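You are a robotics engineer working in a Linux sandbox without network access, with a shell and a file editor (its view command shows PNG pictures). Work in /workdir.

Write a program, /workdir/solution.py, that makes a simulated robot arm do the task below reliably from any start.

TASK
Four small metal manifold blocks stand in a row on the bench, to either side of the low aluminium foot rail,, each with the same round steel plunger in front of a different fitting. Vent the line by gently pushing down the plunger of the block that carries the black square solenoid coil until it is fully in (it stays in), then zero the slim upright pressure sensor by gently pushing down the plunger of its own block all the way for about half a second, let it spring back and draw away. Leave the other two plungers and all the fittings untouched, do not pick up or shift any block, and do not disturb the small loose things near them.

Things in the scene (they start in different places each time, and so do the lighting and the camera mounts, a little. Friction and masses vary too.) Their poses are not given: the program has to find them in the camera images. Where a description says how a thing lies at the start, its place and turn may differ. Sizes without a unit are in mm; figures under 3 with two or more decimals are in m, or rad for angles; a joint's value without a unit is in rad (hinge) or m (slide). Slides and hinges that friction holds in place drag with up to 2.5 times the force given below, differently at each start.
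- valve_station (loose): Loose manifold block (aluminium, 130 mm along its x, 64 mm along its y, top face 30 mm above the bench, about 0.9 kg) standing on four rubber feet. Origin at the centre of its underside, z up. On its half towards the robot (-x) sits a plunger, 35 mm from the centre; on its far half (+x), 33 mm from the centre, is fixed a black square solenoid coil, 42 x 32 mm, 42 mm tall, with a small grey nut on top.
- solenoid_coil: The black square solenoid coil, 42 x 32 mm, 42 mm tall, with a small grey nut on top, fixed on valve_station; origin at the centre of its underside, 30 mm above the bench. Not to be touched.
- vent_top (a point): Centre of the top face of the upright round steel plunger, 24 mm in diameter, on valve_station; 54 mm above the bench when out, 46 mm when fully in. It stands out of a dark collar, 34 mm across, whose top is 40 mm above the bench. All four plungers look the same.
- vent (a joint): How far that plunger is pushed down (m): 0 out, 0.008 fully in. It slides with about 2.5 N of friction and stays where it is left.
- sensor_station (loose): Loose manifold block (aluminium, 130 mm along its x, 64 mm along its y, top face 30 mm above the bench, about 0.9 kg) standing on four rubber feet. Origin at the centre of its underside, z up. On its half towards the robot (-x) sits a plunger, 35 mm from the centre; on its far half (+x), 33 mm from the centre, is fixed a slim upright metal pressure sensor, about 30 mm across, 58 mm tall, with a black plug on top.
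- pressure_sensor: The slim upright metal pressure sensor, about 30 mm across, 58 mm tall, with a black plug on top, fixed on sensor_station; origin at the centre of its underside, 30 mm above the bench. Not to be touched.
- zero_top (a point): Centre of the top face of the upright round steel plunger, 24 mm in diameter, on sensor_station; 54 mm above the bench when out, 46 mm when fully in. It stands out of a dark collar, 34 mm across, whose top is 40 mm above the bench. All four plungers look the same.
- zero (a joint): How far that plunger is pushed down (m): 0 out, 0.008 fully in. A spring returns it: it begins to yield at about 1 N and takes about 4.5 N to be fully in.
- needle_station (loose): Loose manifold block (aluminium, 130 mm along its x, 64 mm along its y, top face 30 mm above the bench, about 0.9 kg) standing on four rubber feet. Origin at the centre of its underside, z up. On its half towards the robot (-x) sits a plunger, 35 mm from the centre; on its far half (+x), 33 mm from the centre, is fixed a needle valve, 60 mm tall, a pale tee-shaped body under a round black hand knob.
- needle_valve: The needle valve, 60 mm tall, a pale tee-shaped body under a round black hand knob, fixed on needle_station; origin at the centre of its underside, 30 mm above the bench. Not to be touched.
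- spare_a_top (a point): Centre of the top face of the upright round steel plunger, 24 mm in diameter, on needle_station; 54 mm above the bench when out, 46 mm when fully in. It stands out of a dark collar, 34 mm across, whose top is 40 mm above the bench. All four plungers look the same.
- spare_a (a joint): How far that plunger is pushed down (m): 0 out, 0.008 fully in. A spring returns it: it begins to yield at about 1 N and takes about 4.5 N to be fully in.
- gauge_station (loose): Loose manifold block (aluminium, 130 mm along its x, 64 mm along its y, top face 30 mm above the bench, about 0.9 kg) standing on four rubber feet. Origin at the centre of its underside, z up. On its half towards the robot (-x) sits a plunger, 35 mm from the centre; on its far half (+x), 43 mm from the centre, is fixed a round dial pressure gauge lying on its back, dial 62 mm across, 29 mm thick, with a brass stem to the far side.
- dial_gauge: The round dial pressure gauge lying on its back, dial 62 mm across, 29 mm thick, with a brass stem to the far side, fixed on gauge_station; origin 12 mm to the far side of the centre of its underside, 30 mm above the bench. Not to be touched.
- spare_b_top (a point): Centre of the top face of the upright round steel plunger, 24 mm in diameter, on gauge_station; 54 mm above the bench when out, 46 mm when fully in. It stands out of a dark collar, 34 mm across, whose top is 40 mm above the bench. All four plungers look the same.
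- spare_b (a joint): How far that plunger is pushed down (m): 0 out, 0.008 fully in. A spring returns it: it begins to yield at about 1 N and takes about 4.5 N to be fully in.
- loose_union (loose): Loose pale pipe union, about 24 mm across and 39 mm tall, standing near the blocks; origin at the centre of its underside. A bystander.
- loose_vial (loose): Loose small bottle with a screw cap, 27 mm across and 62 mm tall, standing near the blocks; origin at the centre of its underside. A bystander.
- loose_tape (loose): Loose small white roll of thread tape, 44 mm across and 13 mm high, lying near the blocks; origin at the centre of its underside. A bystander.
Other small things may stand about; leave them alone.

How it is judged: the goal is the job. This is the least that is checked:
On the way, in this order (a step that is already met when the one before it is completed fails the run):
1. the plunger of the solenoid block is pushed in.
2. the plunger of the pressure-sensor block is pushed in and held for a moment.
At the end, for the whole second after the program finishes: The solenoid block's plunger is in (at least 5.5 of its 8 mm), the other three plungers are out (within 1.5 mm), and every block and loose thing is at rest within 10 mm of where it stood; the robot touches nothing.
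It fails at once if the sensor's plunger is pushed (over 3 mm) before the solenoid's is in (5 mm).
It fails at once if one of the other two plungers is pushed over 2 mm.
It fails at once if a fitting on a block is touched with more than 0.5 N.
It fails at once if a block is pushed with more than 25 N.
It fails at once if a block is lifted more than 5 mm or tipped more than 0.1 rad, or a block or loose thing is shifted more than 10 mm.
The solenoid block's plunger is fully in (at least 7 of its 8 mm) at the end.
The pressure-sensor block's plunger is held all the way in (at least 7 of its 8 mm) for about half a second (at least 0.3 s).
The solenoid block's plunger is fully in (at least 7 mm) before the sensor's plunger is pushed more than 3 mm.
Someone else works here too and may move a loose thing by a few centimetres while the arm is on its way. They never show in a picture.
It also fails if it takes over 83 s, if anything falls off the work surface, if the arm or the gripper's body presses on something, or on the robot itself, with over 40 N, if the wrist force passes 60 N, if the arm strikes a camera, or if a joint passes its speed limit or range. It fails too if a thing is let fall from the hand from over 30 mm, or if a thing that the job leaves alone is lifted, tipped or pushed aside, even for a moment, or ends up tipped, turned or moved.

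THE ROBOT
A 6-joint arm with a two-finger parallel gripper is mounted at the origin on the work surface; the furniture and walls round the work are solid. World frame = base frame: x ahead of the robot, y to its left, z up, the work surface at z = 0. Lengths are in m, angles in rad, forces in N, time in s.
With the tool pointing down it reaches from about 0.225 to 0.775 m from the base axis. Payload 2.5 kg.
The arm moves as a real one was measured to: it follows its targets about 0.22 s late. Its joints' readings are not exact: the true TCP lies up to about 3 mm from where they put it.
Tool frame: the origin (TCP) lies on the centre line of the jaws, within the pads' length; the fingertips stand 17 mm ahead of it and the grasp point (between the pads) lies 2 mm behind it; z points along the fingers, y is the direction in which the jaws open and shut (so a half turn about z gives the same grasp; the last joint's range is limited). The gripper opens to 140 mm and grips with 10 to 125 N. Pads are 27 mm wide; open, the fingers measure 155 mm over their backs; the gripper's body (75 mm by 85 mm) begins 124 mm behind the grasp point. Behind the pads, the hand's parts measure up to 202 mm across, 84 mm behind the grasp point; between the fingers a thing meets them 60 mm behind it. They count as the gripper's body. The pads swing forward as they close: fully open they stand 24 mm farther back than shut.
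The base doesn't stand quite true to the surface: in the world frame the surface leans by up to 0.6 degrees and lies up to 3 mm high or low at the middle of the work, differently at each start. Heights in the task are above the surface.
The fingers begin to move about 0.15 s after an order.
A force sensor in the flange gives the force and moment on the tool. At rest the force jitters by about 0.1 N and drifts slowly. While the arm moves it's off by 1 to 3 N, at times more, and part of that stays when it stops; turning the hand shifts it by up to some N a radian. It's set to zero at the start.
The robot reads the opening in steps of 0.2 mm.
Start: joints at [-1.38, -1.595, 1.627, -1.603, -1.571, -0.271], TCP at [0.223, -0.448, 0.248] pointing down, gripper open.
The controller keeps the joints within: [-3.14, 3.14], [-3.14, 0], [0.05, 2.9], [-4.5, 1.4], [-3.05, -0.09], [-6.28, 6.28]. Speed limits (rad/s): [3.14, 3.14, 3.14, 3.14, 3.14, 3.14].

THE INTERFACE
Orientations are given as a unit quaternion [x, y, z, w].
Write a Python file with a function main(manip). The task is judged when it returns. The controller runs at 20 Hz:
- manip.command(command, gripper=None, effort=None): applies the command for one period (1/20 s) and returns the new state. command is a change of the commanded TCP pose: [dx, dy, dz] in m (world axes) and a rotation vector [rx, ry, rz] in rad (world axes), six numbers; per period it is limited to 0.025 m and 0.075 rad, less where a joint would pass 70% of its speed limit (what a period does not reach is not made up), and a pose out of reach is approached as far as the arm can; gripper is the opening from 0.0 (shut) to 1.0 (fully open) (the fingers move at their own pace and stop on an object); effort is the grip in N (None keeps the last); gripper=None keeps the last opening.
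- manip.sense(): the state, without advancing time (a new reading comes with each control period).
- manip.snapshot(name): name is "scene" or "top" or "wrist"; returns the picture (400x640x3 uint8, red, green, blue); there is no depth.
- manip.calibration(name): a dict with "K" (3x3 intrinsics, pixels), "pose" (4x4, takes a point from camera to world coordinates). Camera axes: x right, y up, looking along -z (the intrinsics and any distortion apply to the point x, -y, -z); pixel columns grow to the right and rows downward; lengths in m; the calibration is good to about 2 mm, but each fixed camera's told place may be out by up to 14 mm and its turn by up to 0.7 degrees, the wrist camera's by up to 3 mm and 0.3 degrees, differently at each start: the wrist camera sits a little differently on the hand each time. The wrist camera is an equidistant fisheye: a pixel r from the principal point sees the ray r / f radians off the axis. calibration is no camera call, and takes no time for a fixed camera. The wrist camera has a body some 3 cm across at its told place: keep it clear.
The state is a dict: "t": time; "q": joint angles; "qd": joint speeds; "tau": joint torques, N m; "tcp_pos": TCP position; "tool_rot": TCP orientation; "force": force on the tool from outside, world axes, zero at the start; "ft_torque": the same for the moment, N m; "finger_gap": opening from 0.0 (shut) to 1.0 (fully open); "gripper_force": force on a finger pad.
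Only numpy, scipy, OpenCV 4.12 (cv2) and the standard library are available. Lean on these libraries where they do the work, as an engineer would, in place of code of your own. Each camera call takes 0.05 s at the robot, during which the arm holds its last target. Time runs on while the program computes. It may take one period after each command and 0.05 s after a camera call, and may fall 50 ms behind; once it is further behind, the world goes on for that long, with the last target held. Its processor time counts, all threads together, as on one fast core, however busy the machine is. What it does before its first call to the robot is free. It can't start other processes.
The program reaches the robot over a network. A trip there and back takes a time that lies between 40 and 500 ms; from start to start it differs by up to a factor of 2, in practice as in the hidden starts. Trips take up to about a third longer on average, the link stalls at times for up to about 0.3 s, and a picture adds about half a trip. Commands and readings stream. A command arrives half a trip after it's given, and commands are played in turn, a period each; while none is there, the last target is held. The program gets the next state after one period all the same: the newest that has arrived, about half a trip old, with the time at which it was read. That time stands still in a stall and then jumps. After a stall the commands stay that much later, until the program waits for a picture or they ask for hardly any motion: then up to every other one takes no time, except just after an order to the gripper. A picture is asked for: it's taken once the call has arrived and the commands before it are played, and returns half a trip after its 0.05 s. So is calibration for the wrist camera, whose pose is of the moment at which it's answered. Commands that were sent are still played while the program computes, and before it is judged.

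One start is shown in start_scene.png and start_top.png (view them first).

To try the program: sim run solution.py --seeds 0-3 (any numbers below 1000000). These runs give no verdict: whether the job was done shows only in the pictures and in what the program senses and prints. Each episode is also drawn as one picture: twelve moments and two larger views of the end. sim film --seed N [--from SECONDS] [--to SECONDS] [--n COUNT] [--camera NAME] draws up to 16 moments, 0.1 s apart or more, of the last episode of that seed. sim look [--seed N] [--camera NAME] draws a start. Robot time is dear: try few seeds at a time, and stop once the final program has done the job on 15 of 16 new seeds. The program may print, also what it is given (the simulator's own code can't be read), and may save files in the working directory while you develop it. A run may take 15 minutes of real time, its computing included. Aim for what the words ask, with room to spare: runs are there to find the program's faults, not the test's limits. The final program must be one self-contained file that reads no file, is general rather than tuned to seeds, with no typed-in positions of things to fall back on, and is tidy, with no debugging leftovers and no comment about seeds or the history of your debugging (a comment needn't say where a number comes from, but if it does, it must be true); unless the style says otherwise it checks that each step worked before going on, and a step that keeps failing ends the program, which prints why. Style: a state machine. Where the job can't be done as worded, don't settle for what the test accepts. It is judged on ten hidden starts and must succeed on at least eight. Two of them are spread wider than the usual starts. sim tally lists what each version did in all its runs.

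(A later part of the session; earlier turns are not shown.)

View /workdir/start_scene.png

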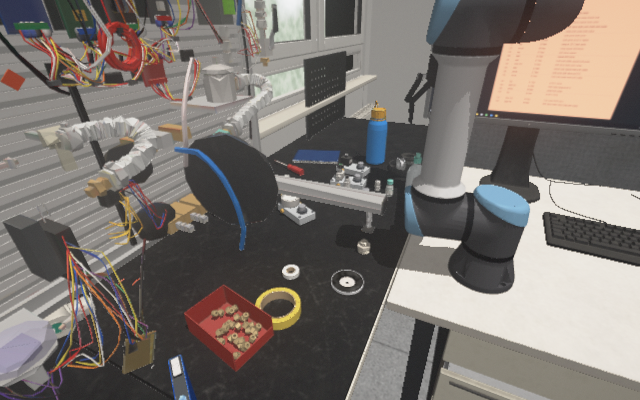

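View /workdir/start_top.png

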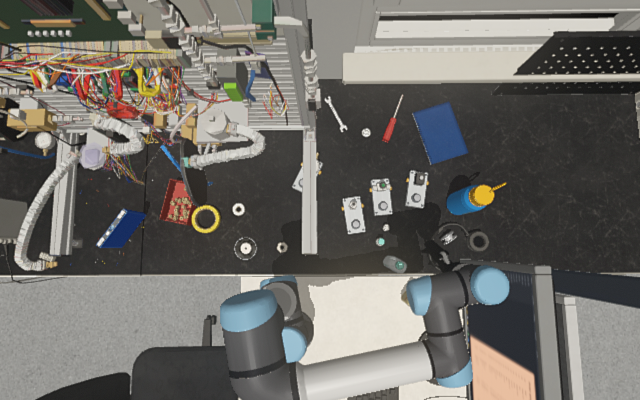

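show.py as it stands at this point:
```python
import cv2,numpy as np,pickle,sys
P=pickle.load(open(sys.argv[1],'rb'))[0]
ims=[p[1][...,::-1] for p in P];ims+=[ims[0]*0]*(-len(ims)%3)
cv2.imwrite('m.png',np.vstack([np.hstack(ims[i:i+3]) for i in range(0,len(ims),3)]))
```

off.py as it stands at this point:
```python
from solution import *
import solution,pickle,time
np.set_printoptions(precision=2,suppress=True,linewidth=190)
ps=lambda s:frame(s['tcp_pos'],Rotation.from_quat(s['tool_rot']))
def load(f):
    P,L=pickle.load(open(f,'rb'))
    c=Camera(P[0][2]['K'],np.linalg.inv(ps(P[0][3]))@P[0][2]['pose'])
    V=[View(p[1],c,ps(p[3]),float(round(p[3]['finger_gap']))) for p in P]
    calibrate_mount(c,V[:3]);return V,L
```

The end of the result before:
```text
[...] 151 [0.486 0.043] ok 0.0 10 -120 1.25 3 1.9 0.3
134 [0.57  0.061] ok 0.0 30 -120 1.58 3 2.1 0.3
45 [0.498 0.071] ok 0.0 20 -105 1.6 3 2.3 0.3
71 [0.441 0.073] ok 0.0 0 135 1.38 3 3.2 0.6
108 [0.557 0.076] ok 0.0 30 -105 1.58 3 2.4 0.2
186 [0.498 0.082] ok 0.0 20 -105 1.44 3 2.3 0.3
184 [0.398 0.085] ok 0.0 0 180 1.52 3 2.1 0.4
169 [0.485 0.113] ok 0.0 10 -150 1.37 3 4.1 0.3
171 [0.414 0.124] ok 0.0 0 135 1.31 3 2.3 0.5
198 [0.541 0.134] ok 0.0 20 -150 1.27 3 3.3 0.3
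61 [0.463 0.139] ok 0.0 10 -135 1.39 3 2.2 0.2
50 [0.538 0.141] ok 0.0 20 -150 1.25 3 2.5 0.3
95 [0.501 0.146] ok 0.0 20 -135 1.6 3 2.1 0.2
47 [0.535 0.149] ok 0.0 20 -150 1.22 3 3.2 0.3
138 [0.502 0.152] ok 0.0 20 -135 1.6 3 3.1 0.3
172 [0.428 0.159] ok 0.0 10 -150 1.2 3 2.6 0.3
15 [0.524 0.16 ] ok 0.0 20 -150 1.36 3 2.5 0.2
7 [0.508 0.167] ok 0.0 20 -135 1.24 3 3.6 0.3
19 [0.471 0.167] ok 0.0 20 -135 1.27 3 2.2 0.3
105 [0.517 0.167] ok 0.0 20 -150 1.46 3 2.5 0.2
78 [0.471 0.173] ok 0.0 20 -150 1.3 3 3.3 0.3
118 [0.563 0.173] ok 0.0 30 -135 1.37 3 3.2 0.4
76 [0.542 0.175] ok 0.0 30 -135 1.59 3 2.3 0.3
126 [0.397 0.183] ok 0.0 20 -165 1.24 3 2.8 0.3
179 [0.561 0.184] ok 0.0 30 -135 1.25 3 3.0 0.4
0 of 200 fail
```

```bash
cd /workdir; cat >> hook.py <<'E'
_feel = Job.feel
def _f(self):
    r=_feel(self); print('   dz %.2f mm room %.2f'%((self.plunger_height-self.press.touch(self.block)[2,3])*1e3, press_room([self.press],self.block,self.obstacles(),0)[0]), self.block.plunger_top.round(4)); return r
Job.feel=_f
E
cat solution.py hook.py > dev.py; sim run dev.py --seeds 6,23,18 
```

```text
seed 6: ran (39.66 s, 3.01 s of it while the program computed)
  peaks (forces smoothed over 0.04 s; joint_speed as a share of its limit): {'wrist_N': 7.31, 'joint_speed': 0.26}
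  printed:
      7.4 s  gauge block at x, y, z, yaw = [ 0.446 -0.456  0.001  0.172]
      7.4 s  needle block at x, y, z, yaw = [ 0.466  0.143  0.002 -0.   ]
      7.4 s  sensor block at x, y, z, yaw = [ 0.52  -0.189  0.001 -0.295]
      7.4 s  solenoid block at x, y, z, yaw = [ 0.567 -0.077  0.001  0.22 ]
      7.4 s  pressing the solenoid block's plunger with one finger, 40 degrees from upright
       dz 1.07 mm room 1.04 [ 0.5359 -0.0861  0.0562]
     22.0 s  pushed 8.3 mm with up to 7.0 N, fully in for 1.01 s, followed the finger back to 8.0 mm
     24.4 s  pressing the sensor block's plunger with shut fingers, 0 degrees from upright
       dz 0.18 mm room 1.60 [ 0.4881 -0.1794  0.0576]
     35.8 s  pushed 8.2 mm with up to 6.7 N, fully in for 0.85 s, followed the finger back to 0.1 mm
     38.0 s  the job is done
    saved d/r001.pk
seed 23: ran (49.68 s, 2.81 s of it while the program computed)
  peaks (forces smoothed over 0.04 s; joint_speed as a share of its limit): {'wrist_N': 9.76, 'joint_speed': 0.37}
  printed:
      7.5 s  gauge block at x, y, z, yaw = [ 0.578 -0.281  0.003 -0.302]
      7.5 s  needle block at x, y, z, yaw = [ 0.502 -0.396  0.004 -0.364]
      7.5 s  sensor block at x, y, z, yaw = [0.573 0.109 0.002 0.326]
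      7.5 s  solenoid block at x, y, z, yaw = [ 0.672 -0.08  -0.002 -0.364]
      7.5 s  pressing the solenoid block's plunger with one finger, 80 degrees from upright
       dz 2.58 mm room 0.88 [ 0.6394 -0.0703  0.0559]
     22.0 s  pushed 8.4 mm with up to 5.8 N, fully in for 0.94 s, followed the finger back to 8.0 mm
     22.0 s  the end stop was not felt
     26.2 s  pushed 8.5 mm with up to 9.2 N, fully in for 1.19 s, followed the finger back to 8.0 mm
     29.1 s  pressing the sensor block's plunger with shut fingers, 20 degrees from upright
       dz 0.64 mm room 1.56 [0.5406 0.0977 0.0565]
     41.6 s  pushed 8.3 mm with up to 5.0 N, fully in for 0.98 s, followed the finger back to 0.4 mm
     41.6 s  the end stop was not felt
     45.8 s  pushed 8.4 mm with up to 7.9 N, fully in for 1.01 s, followed the finger back to 0.4 mm
     48.0 s  the job is done
    saved d/r002.pk
seed 18: ran (52.31 s, 2.72 s of it while the program computed)
  peaks (forces smoothed over 0.04 s; joint_speed as a share of its limit): {'wrist_N': 10.24, 'joint_speed': 0.28}
  printed:
      8.0 s  gauge block at x, y, z, yaw = [ 0.627 -0.263  0.004  0.063]
      8.0 s  needle block at x, y, z, yaw = [ 0.47  -0.191  0.002  0.18 ]
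      8.0 s  sensor block at x, y, z, yaw = [ 0.631 -0.039  0.003 -0.494]
      8.0 s  solenoid block at x, y, z, yaw = [ 0.505 -0.446  0.002  0.09 ]
      8.0 s  pressing the solenoid block's plunger with shut fingers, 0 degrees from upright
       dz 0.24 mm room 1.60 [ 0.4675 -0.4503  0.0568]
     23.7 s  pushed 8.2 mm with up to 6.0 N, fully in for 0.84 s, followed the finger back to 8.0 mm
     23.7 s  the end stop was not felt
     28.1 s  pushed 8.3 mm with up to 9.4 N, fully in for 1.12 s, followed the finger back to 8.0 mm
     30.2 s  pressing the sensor block's plunger with shut fingers, 40 degrees from upright
       dz 0.17 mm room 0.94 [ 0.6002 -0.0243  0.0575]
     43.7 s  pushed 8.2 mm with up to 4.3 N, fully in for 0.76 s, followed the finger back to 0.3 mm
     43.7 s  the end stop was not felt
     48.0 s  pushed 8.4 mm with up to 5.4 N, fully in for 1.00 s, followed the finger back to 0.4 mm
     50.4 s  the job is done
    saved d/r003.pk
seed 6 drawn, picture: /workdir/pics/film_7_6.png
seed 18 drawn, picture: /workdir/pics/film_7_18.png
seed 23 drawn, picture: /workdir/pics/film_7_23.png
3 run
```

```bash
cd /workdir; python3 show.py d/r002.pk; cat > pl.py <<'E'
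import pickle,numpy as np,sys,cv2
out=[]
for f in sys.argv[1:]:
    P,L=pickle.load(open(f,'rb'))
    t=np.array([l[0]['t'] for l in L]);z=np.array([l[0]['tcp_pos'][2] for l in L]);F=np.array([2*l[0]['gripper_force'] for l in L]);W=np.array([l[0]['force'][2] for l in L])
    on=np.flatnonzero(F>.3);gs=np.split(on,np.flatnonzero(np.diff(t[on])>6)+1);row=[]
    for g in gs[:2]:
        im=np.full((330,800,3),255,'u1');a,b=g[0]-10,g[-1]+15;d=(z[g[0]-1]-z[a:b])*1e3
        for k in range(0,13,2): cv2.line(im,(0,310-k*24),(800,310-k*24),(220,220,220));cv2.putText(im,str(k),(0,310-k*24),0,.4,(0,0,0))
        for k in range(10): cv2.line(im,(20+k*40,0),(20+k*40,330),(220,220,220))
        for y,c in((F[a:b],(0,0,255)),(W[a:b]-W[a],(0,180,0))): cv2.polylines(im,[np.c_[20+d*40,310-y*24].astype('i4')],0,c)
        for y,c in((F[a:b],(0,0,255)),(d,(255,0,0))): cv2.polylines(im,[np.c_[400+(t[a:b]-t[a])*45,310-y*24].astype('i4')],0,c)
        row.append(im)
    out.append(np.hstack((row*2)[:2]))
cv2.imwrite('a.png',np.vstack(out))
E
python3 pl.py d/r00[123].pk
```

View /workdir/m.png

View /workdir/a.png

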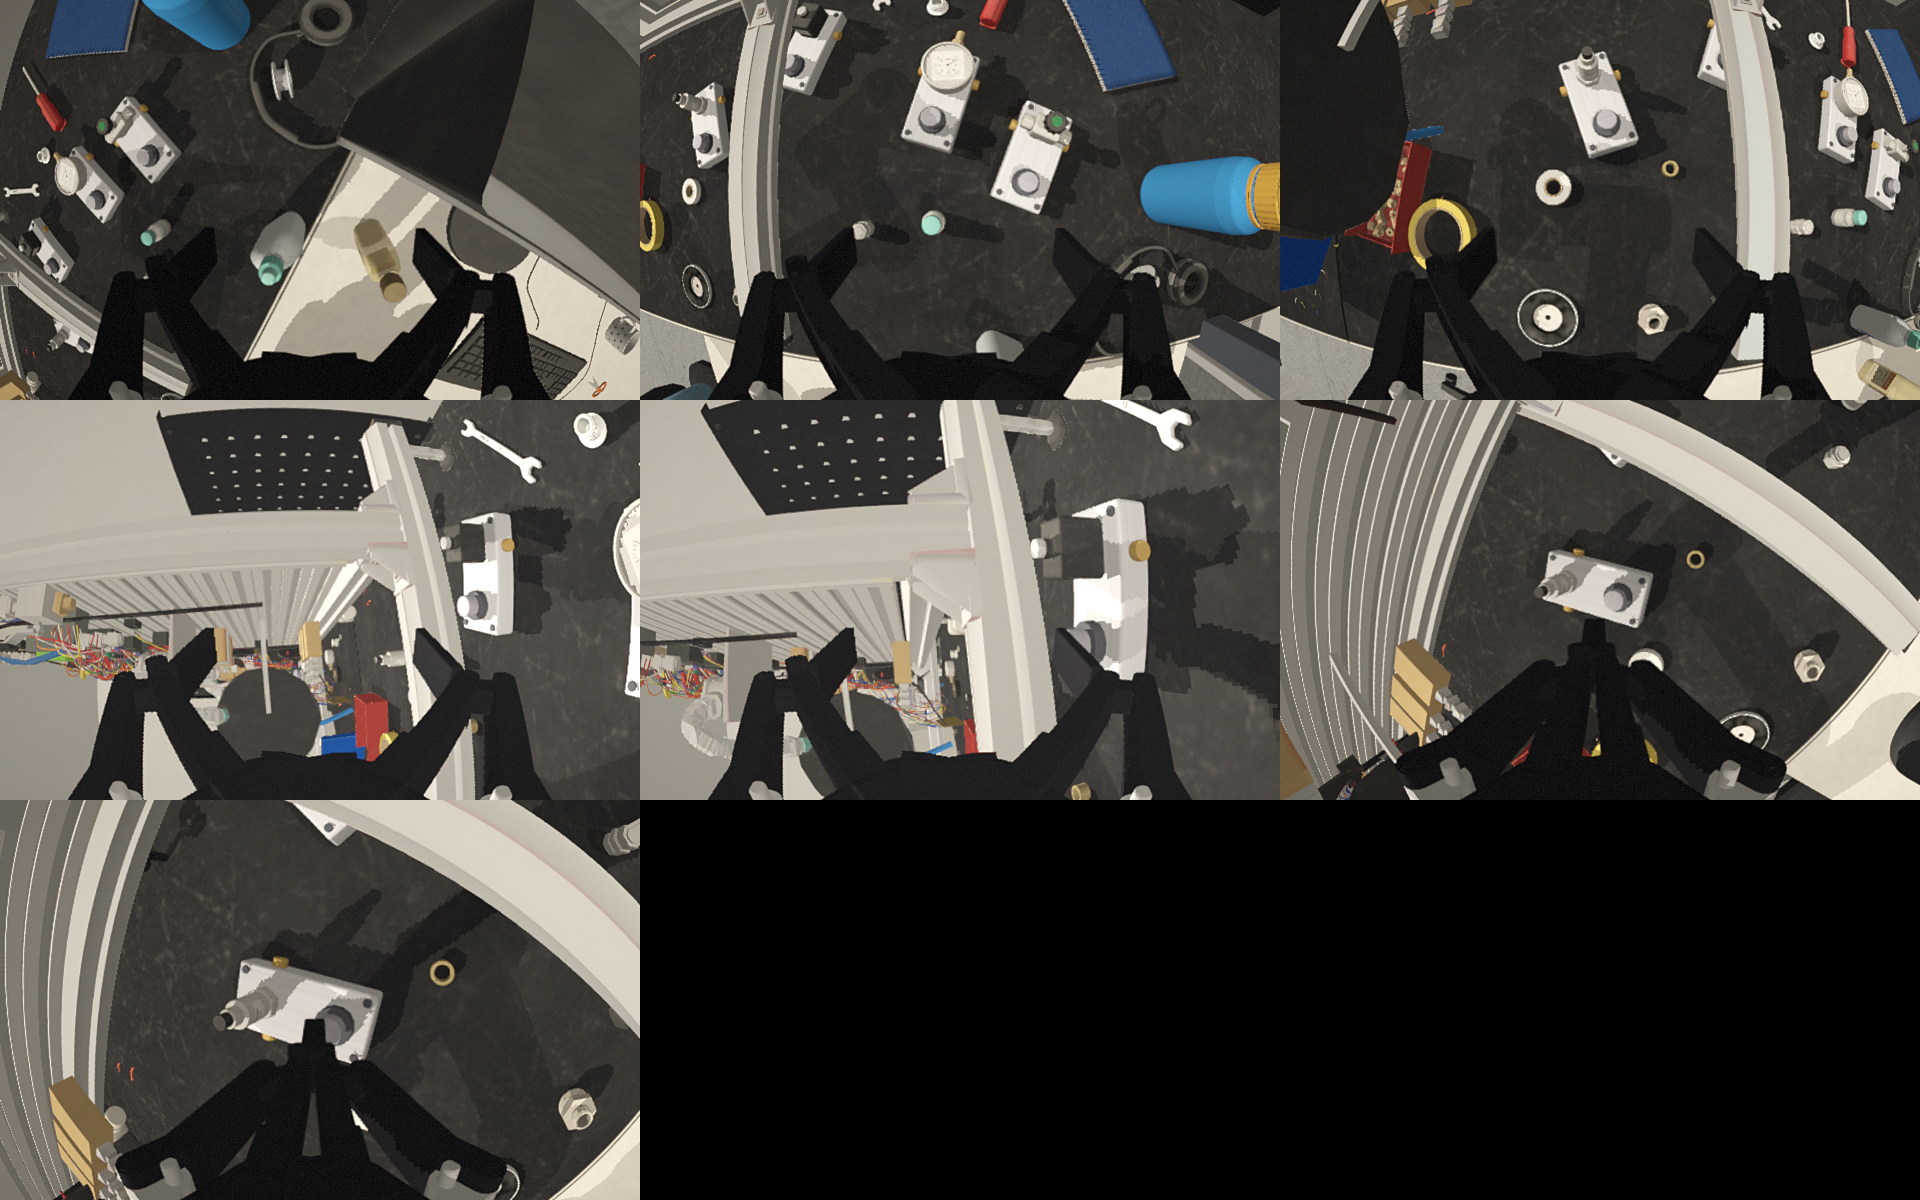

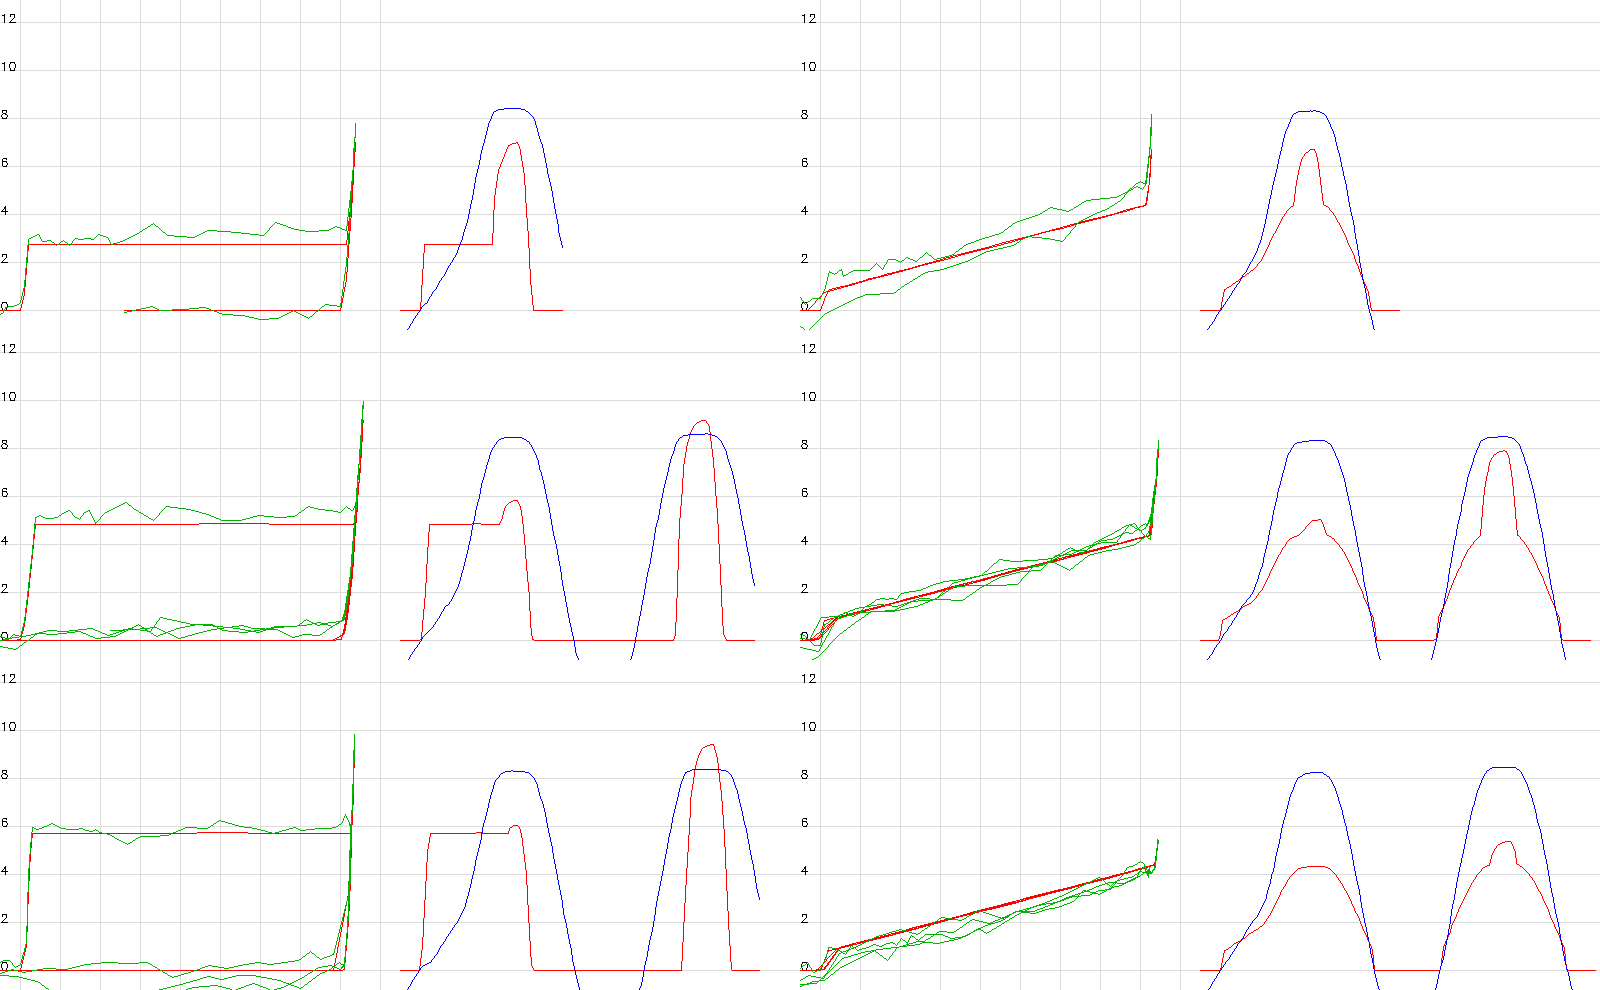

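```bash
cd /workdir; cat > t11.py <<'E'
from off import *
out=[]
for f in ('d/r002.pk','d/r001.pk'):
  V,L=load(f)
  B=identify(find_blocks(V[1:3]),V[1:3],['solenoid','sensor'])
  for k,b in B.items(): print(k,b.place*1e3,refine_block(b,V[1:3])[1:],{a:round(float(v),2) for a,v in fitting_evidence(b,V[1:3]).items()})
  b0=B['solenoid']
  for vs in ([1],[3],[4],[3,4],[1,3],[1,2,3,4]):
    b,sh,n=refine_block(b0,[V[i] for i in vs],.004);print(vs,b.plunger_top*1e3,sh,n)
    if len(vs)>1: continue
    v=V[vs[0]];vis=v.sees(transform(b.pose,BLOCK_OUTLINE.mean(1)),b.raised_parts())
    m,nn=middles_and_normals(v.project(transform(b.pose,BLOCK_OUTLINE)))
    c=m.mean(0).astype(int)-[65,100];c=np.maximum(c,0)
    im=cv2.resize(v.colour[c[1]:c[1]+200,c[0]:c[0]+130,::-1].astype('u1'),None,fx=4.5,fy=4.5,interpolation=cv2.INTER_CUBIC)
    ex=np.concatenate([circle_edgels((-35,0,54),12,24),circle_edgels((-35,0,30),17,24),edgels(np.array([(-61,-32,3),(61,-32,3)]),20)]).mean(1)
    for a in m[vis]: cv2.circle(im,((a-c+.5)*4.5).astype(int),2,(0,0,255),-1)
    for a in v.project(transform(b.pose,ex)): cv2.circle(im,((a-c+.5)*4.5).astype(int),1,(0,255,0),-1)
    out.append(im)
cv2.imwrite('m.png',np.vstack([np.hstack(out[:3]),np.hstack(out[3:])]))
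E
python3 t11.py
```

View /workdir/m.png

```text
sensor [572.77 109.32   2.11 326.12] (np.float64(0.6105769230769231), 208) {'solenoid': -1.0, 'sensor': 0.0, 'needle': -1.0, 'gauge': -0.76}
needle [ 501.51 -395.87    4.25 -363.86] (np.float64(0.5578231292517006), 147) {'solenoid': -1.0, 'sensor': 0.0, 'needle': 1.0, 'gauge': -0.84}
gauge [ 578.11 -280.99    3.41 -302.05] (np.float64(0.5909090909090909), 132) {'solenoid': -1.0, 'sensor': 0.0, 'needle': -1.0, 'gauge': 1.0}
solenoid [ 671.88  -80.4    -2.08 -363.77] (np.float64(0.6138613861386139), 101) {'solenoid': 1.0, 'sensor': 0.0, 'needle': 0.0, 'gauge': 0.0}
[1] [636.26 -69.81  55.17] 0.8548387096774194 62
[3] [637.54 -73.59  58.02] 0.6739130434782609 92
[4] [641.54 -67.38  53.42] 0.49056603773584906 53
[3, 4] [637.63 -73.11  57.64] 0.6206896551724138 145
[1, 3] [637.9  -68.88  53.89] 0.577922077922078 154
[1, 2, 3, 4] [638.07 -69.49  54.69] 0.3780487804878049 246
solenoid [567.49 -77.11   1.45 219.43] (np.float64(0.7796610169491526), 118) {'solenoid': 1.0, 'sensor': 0.0, 'needle': 0.0, 'gauge': 0.0}
sensor [ 520.25 -188.67    1.18 -295.07] (np.float64(0.6609195402298851), 174) {'solenoid': -1.0, 'sensor': 0.0, 'needle': -1.0, 'gauge': -1.0}
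needle [465.9  143.05   2.37  -0.17] (np.float64(0.6294117647058823), 170) {'solenoid': -1.0, 'sensor': 0.0, 'needle': 1.0, 'gauge': -1.0}
gauge [ 446.06 -456.22    0.73  171.66] (np.float64(0.788235294117647), 85) {'solenoid': -1.0, 'sensor': 0.0, 'needle': -1.0, 'gauge': 0.66}
[1] [533.02 -85.26  56.8 ] 0.8243243243243243 74
[3] [535.82 -86.09  56.77] 0.8813559322033898 59
[4] [535.94 -85.98  55.51] 0.8717948717948718 39
[3, 4] [535.86 -86.27  57.  ] 0.9081632653061225 98
[1, 3] [534.1  -84.2   53.55] 0.5338345864661654 133
[1, 2, 3, 4] [536.07 -85.11  53.6 ] 0.5509259259259259 216
```

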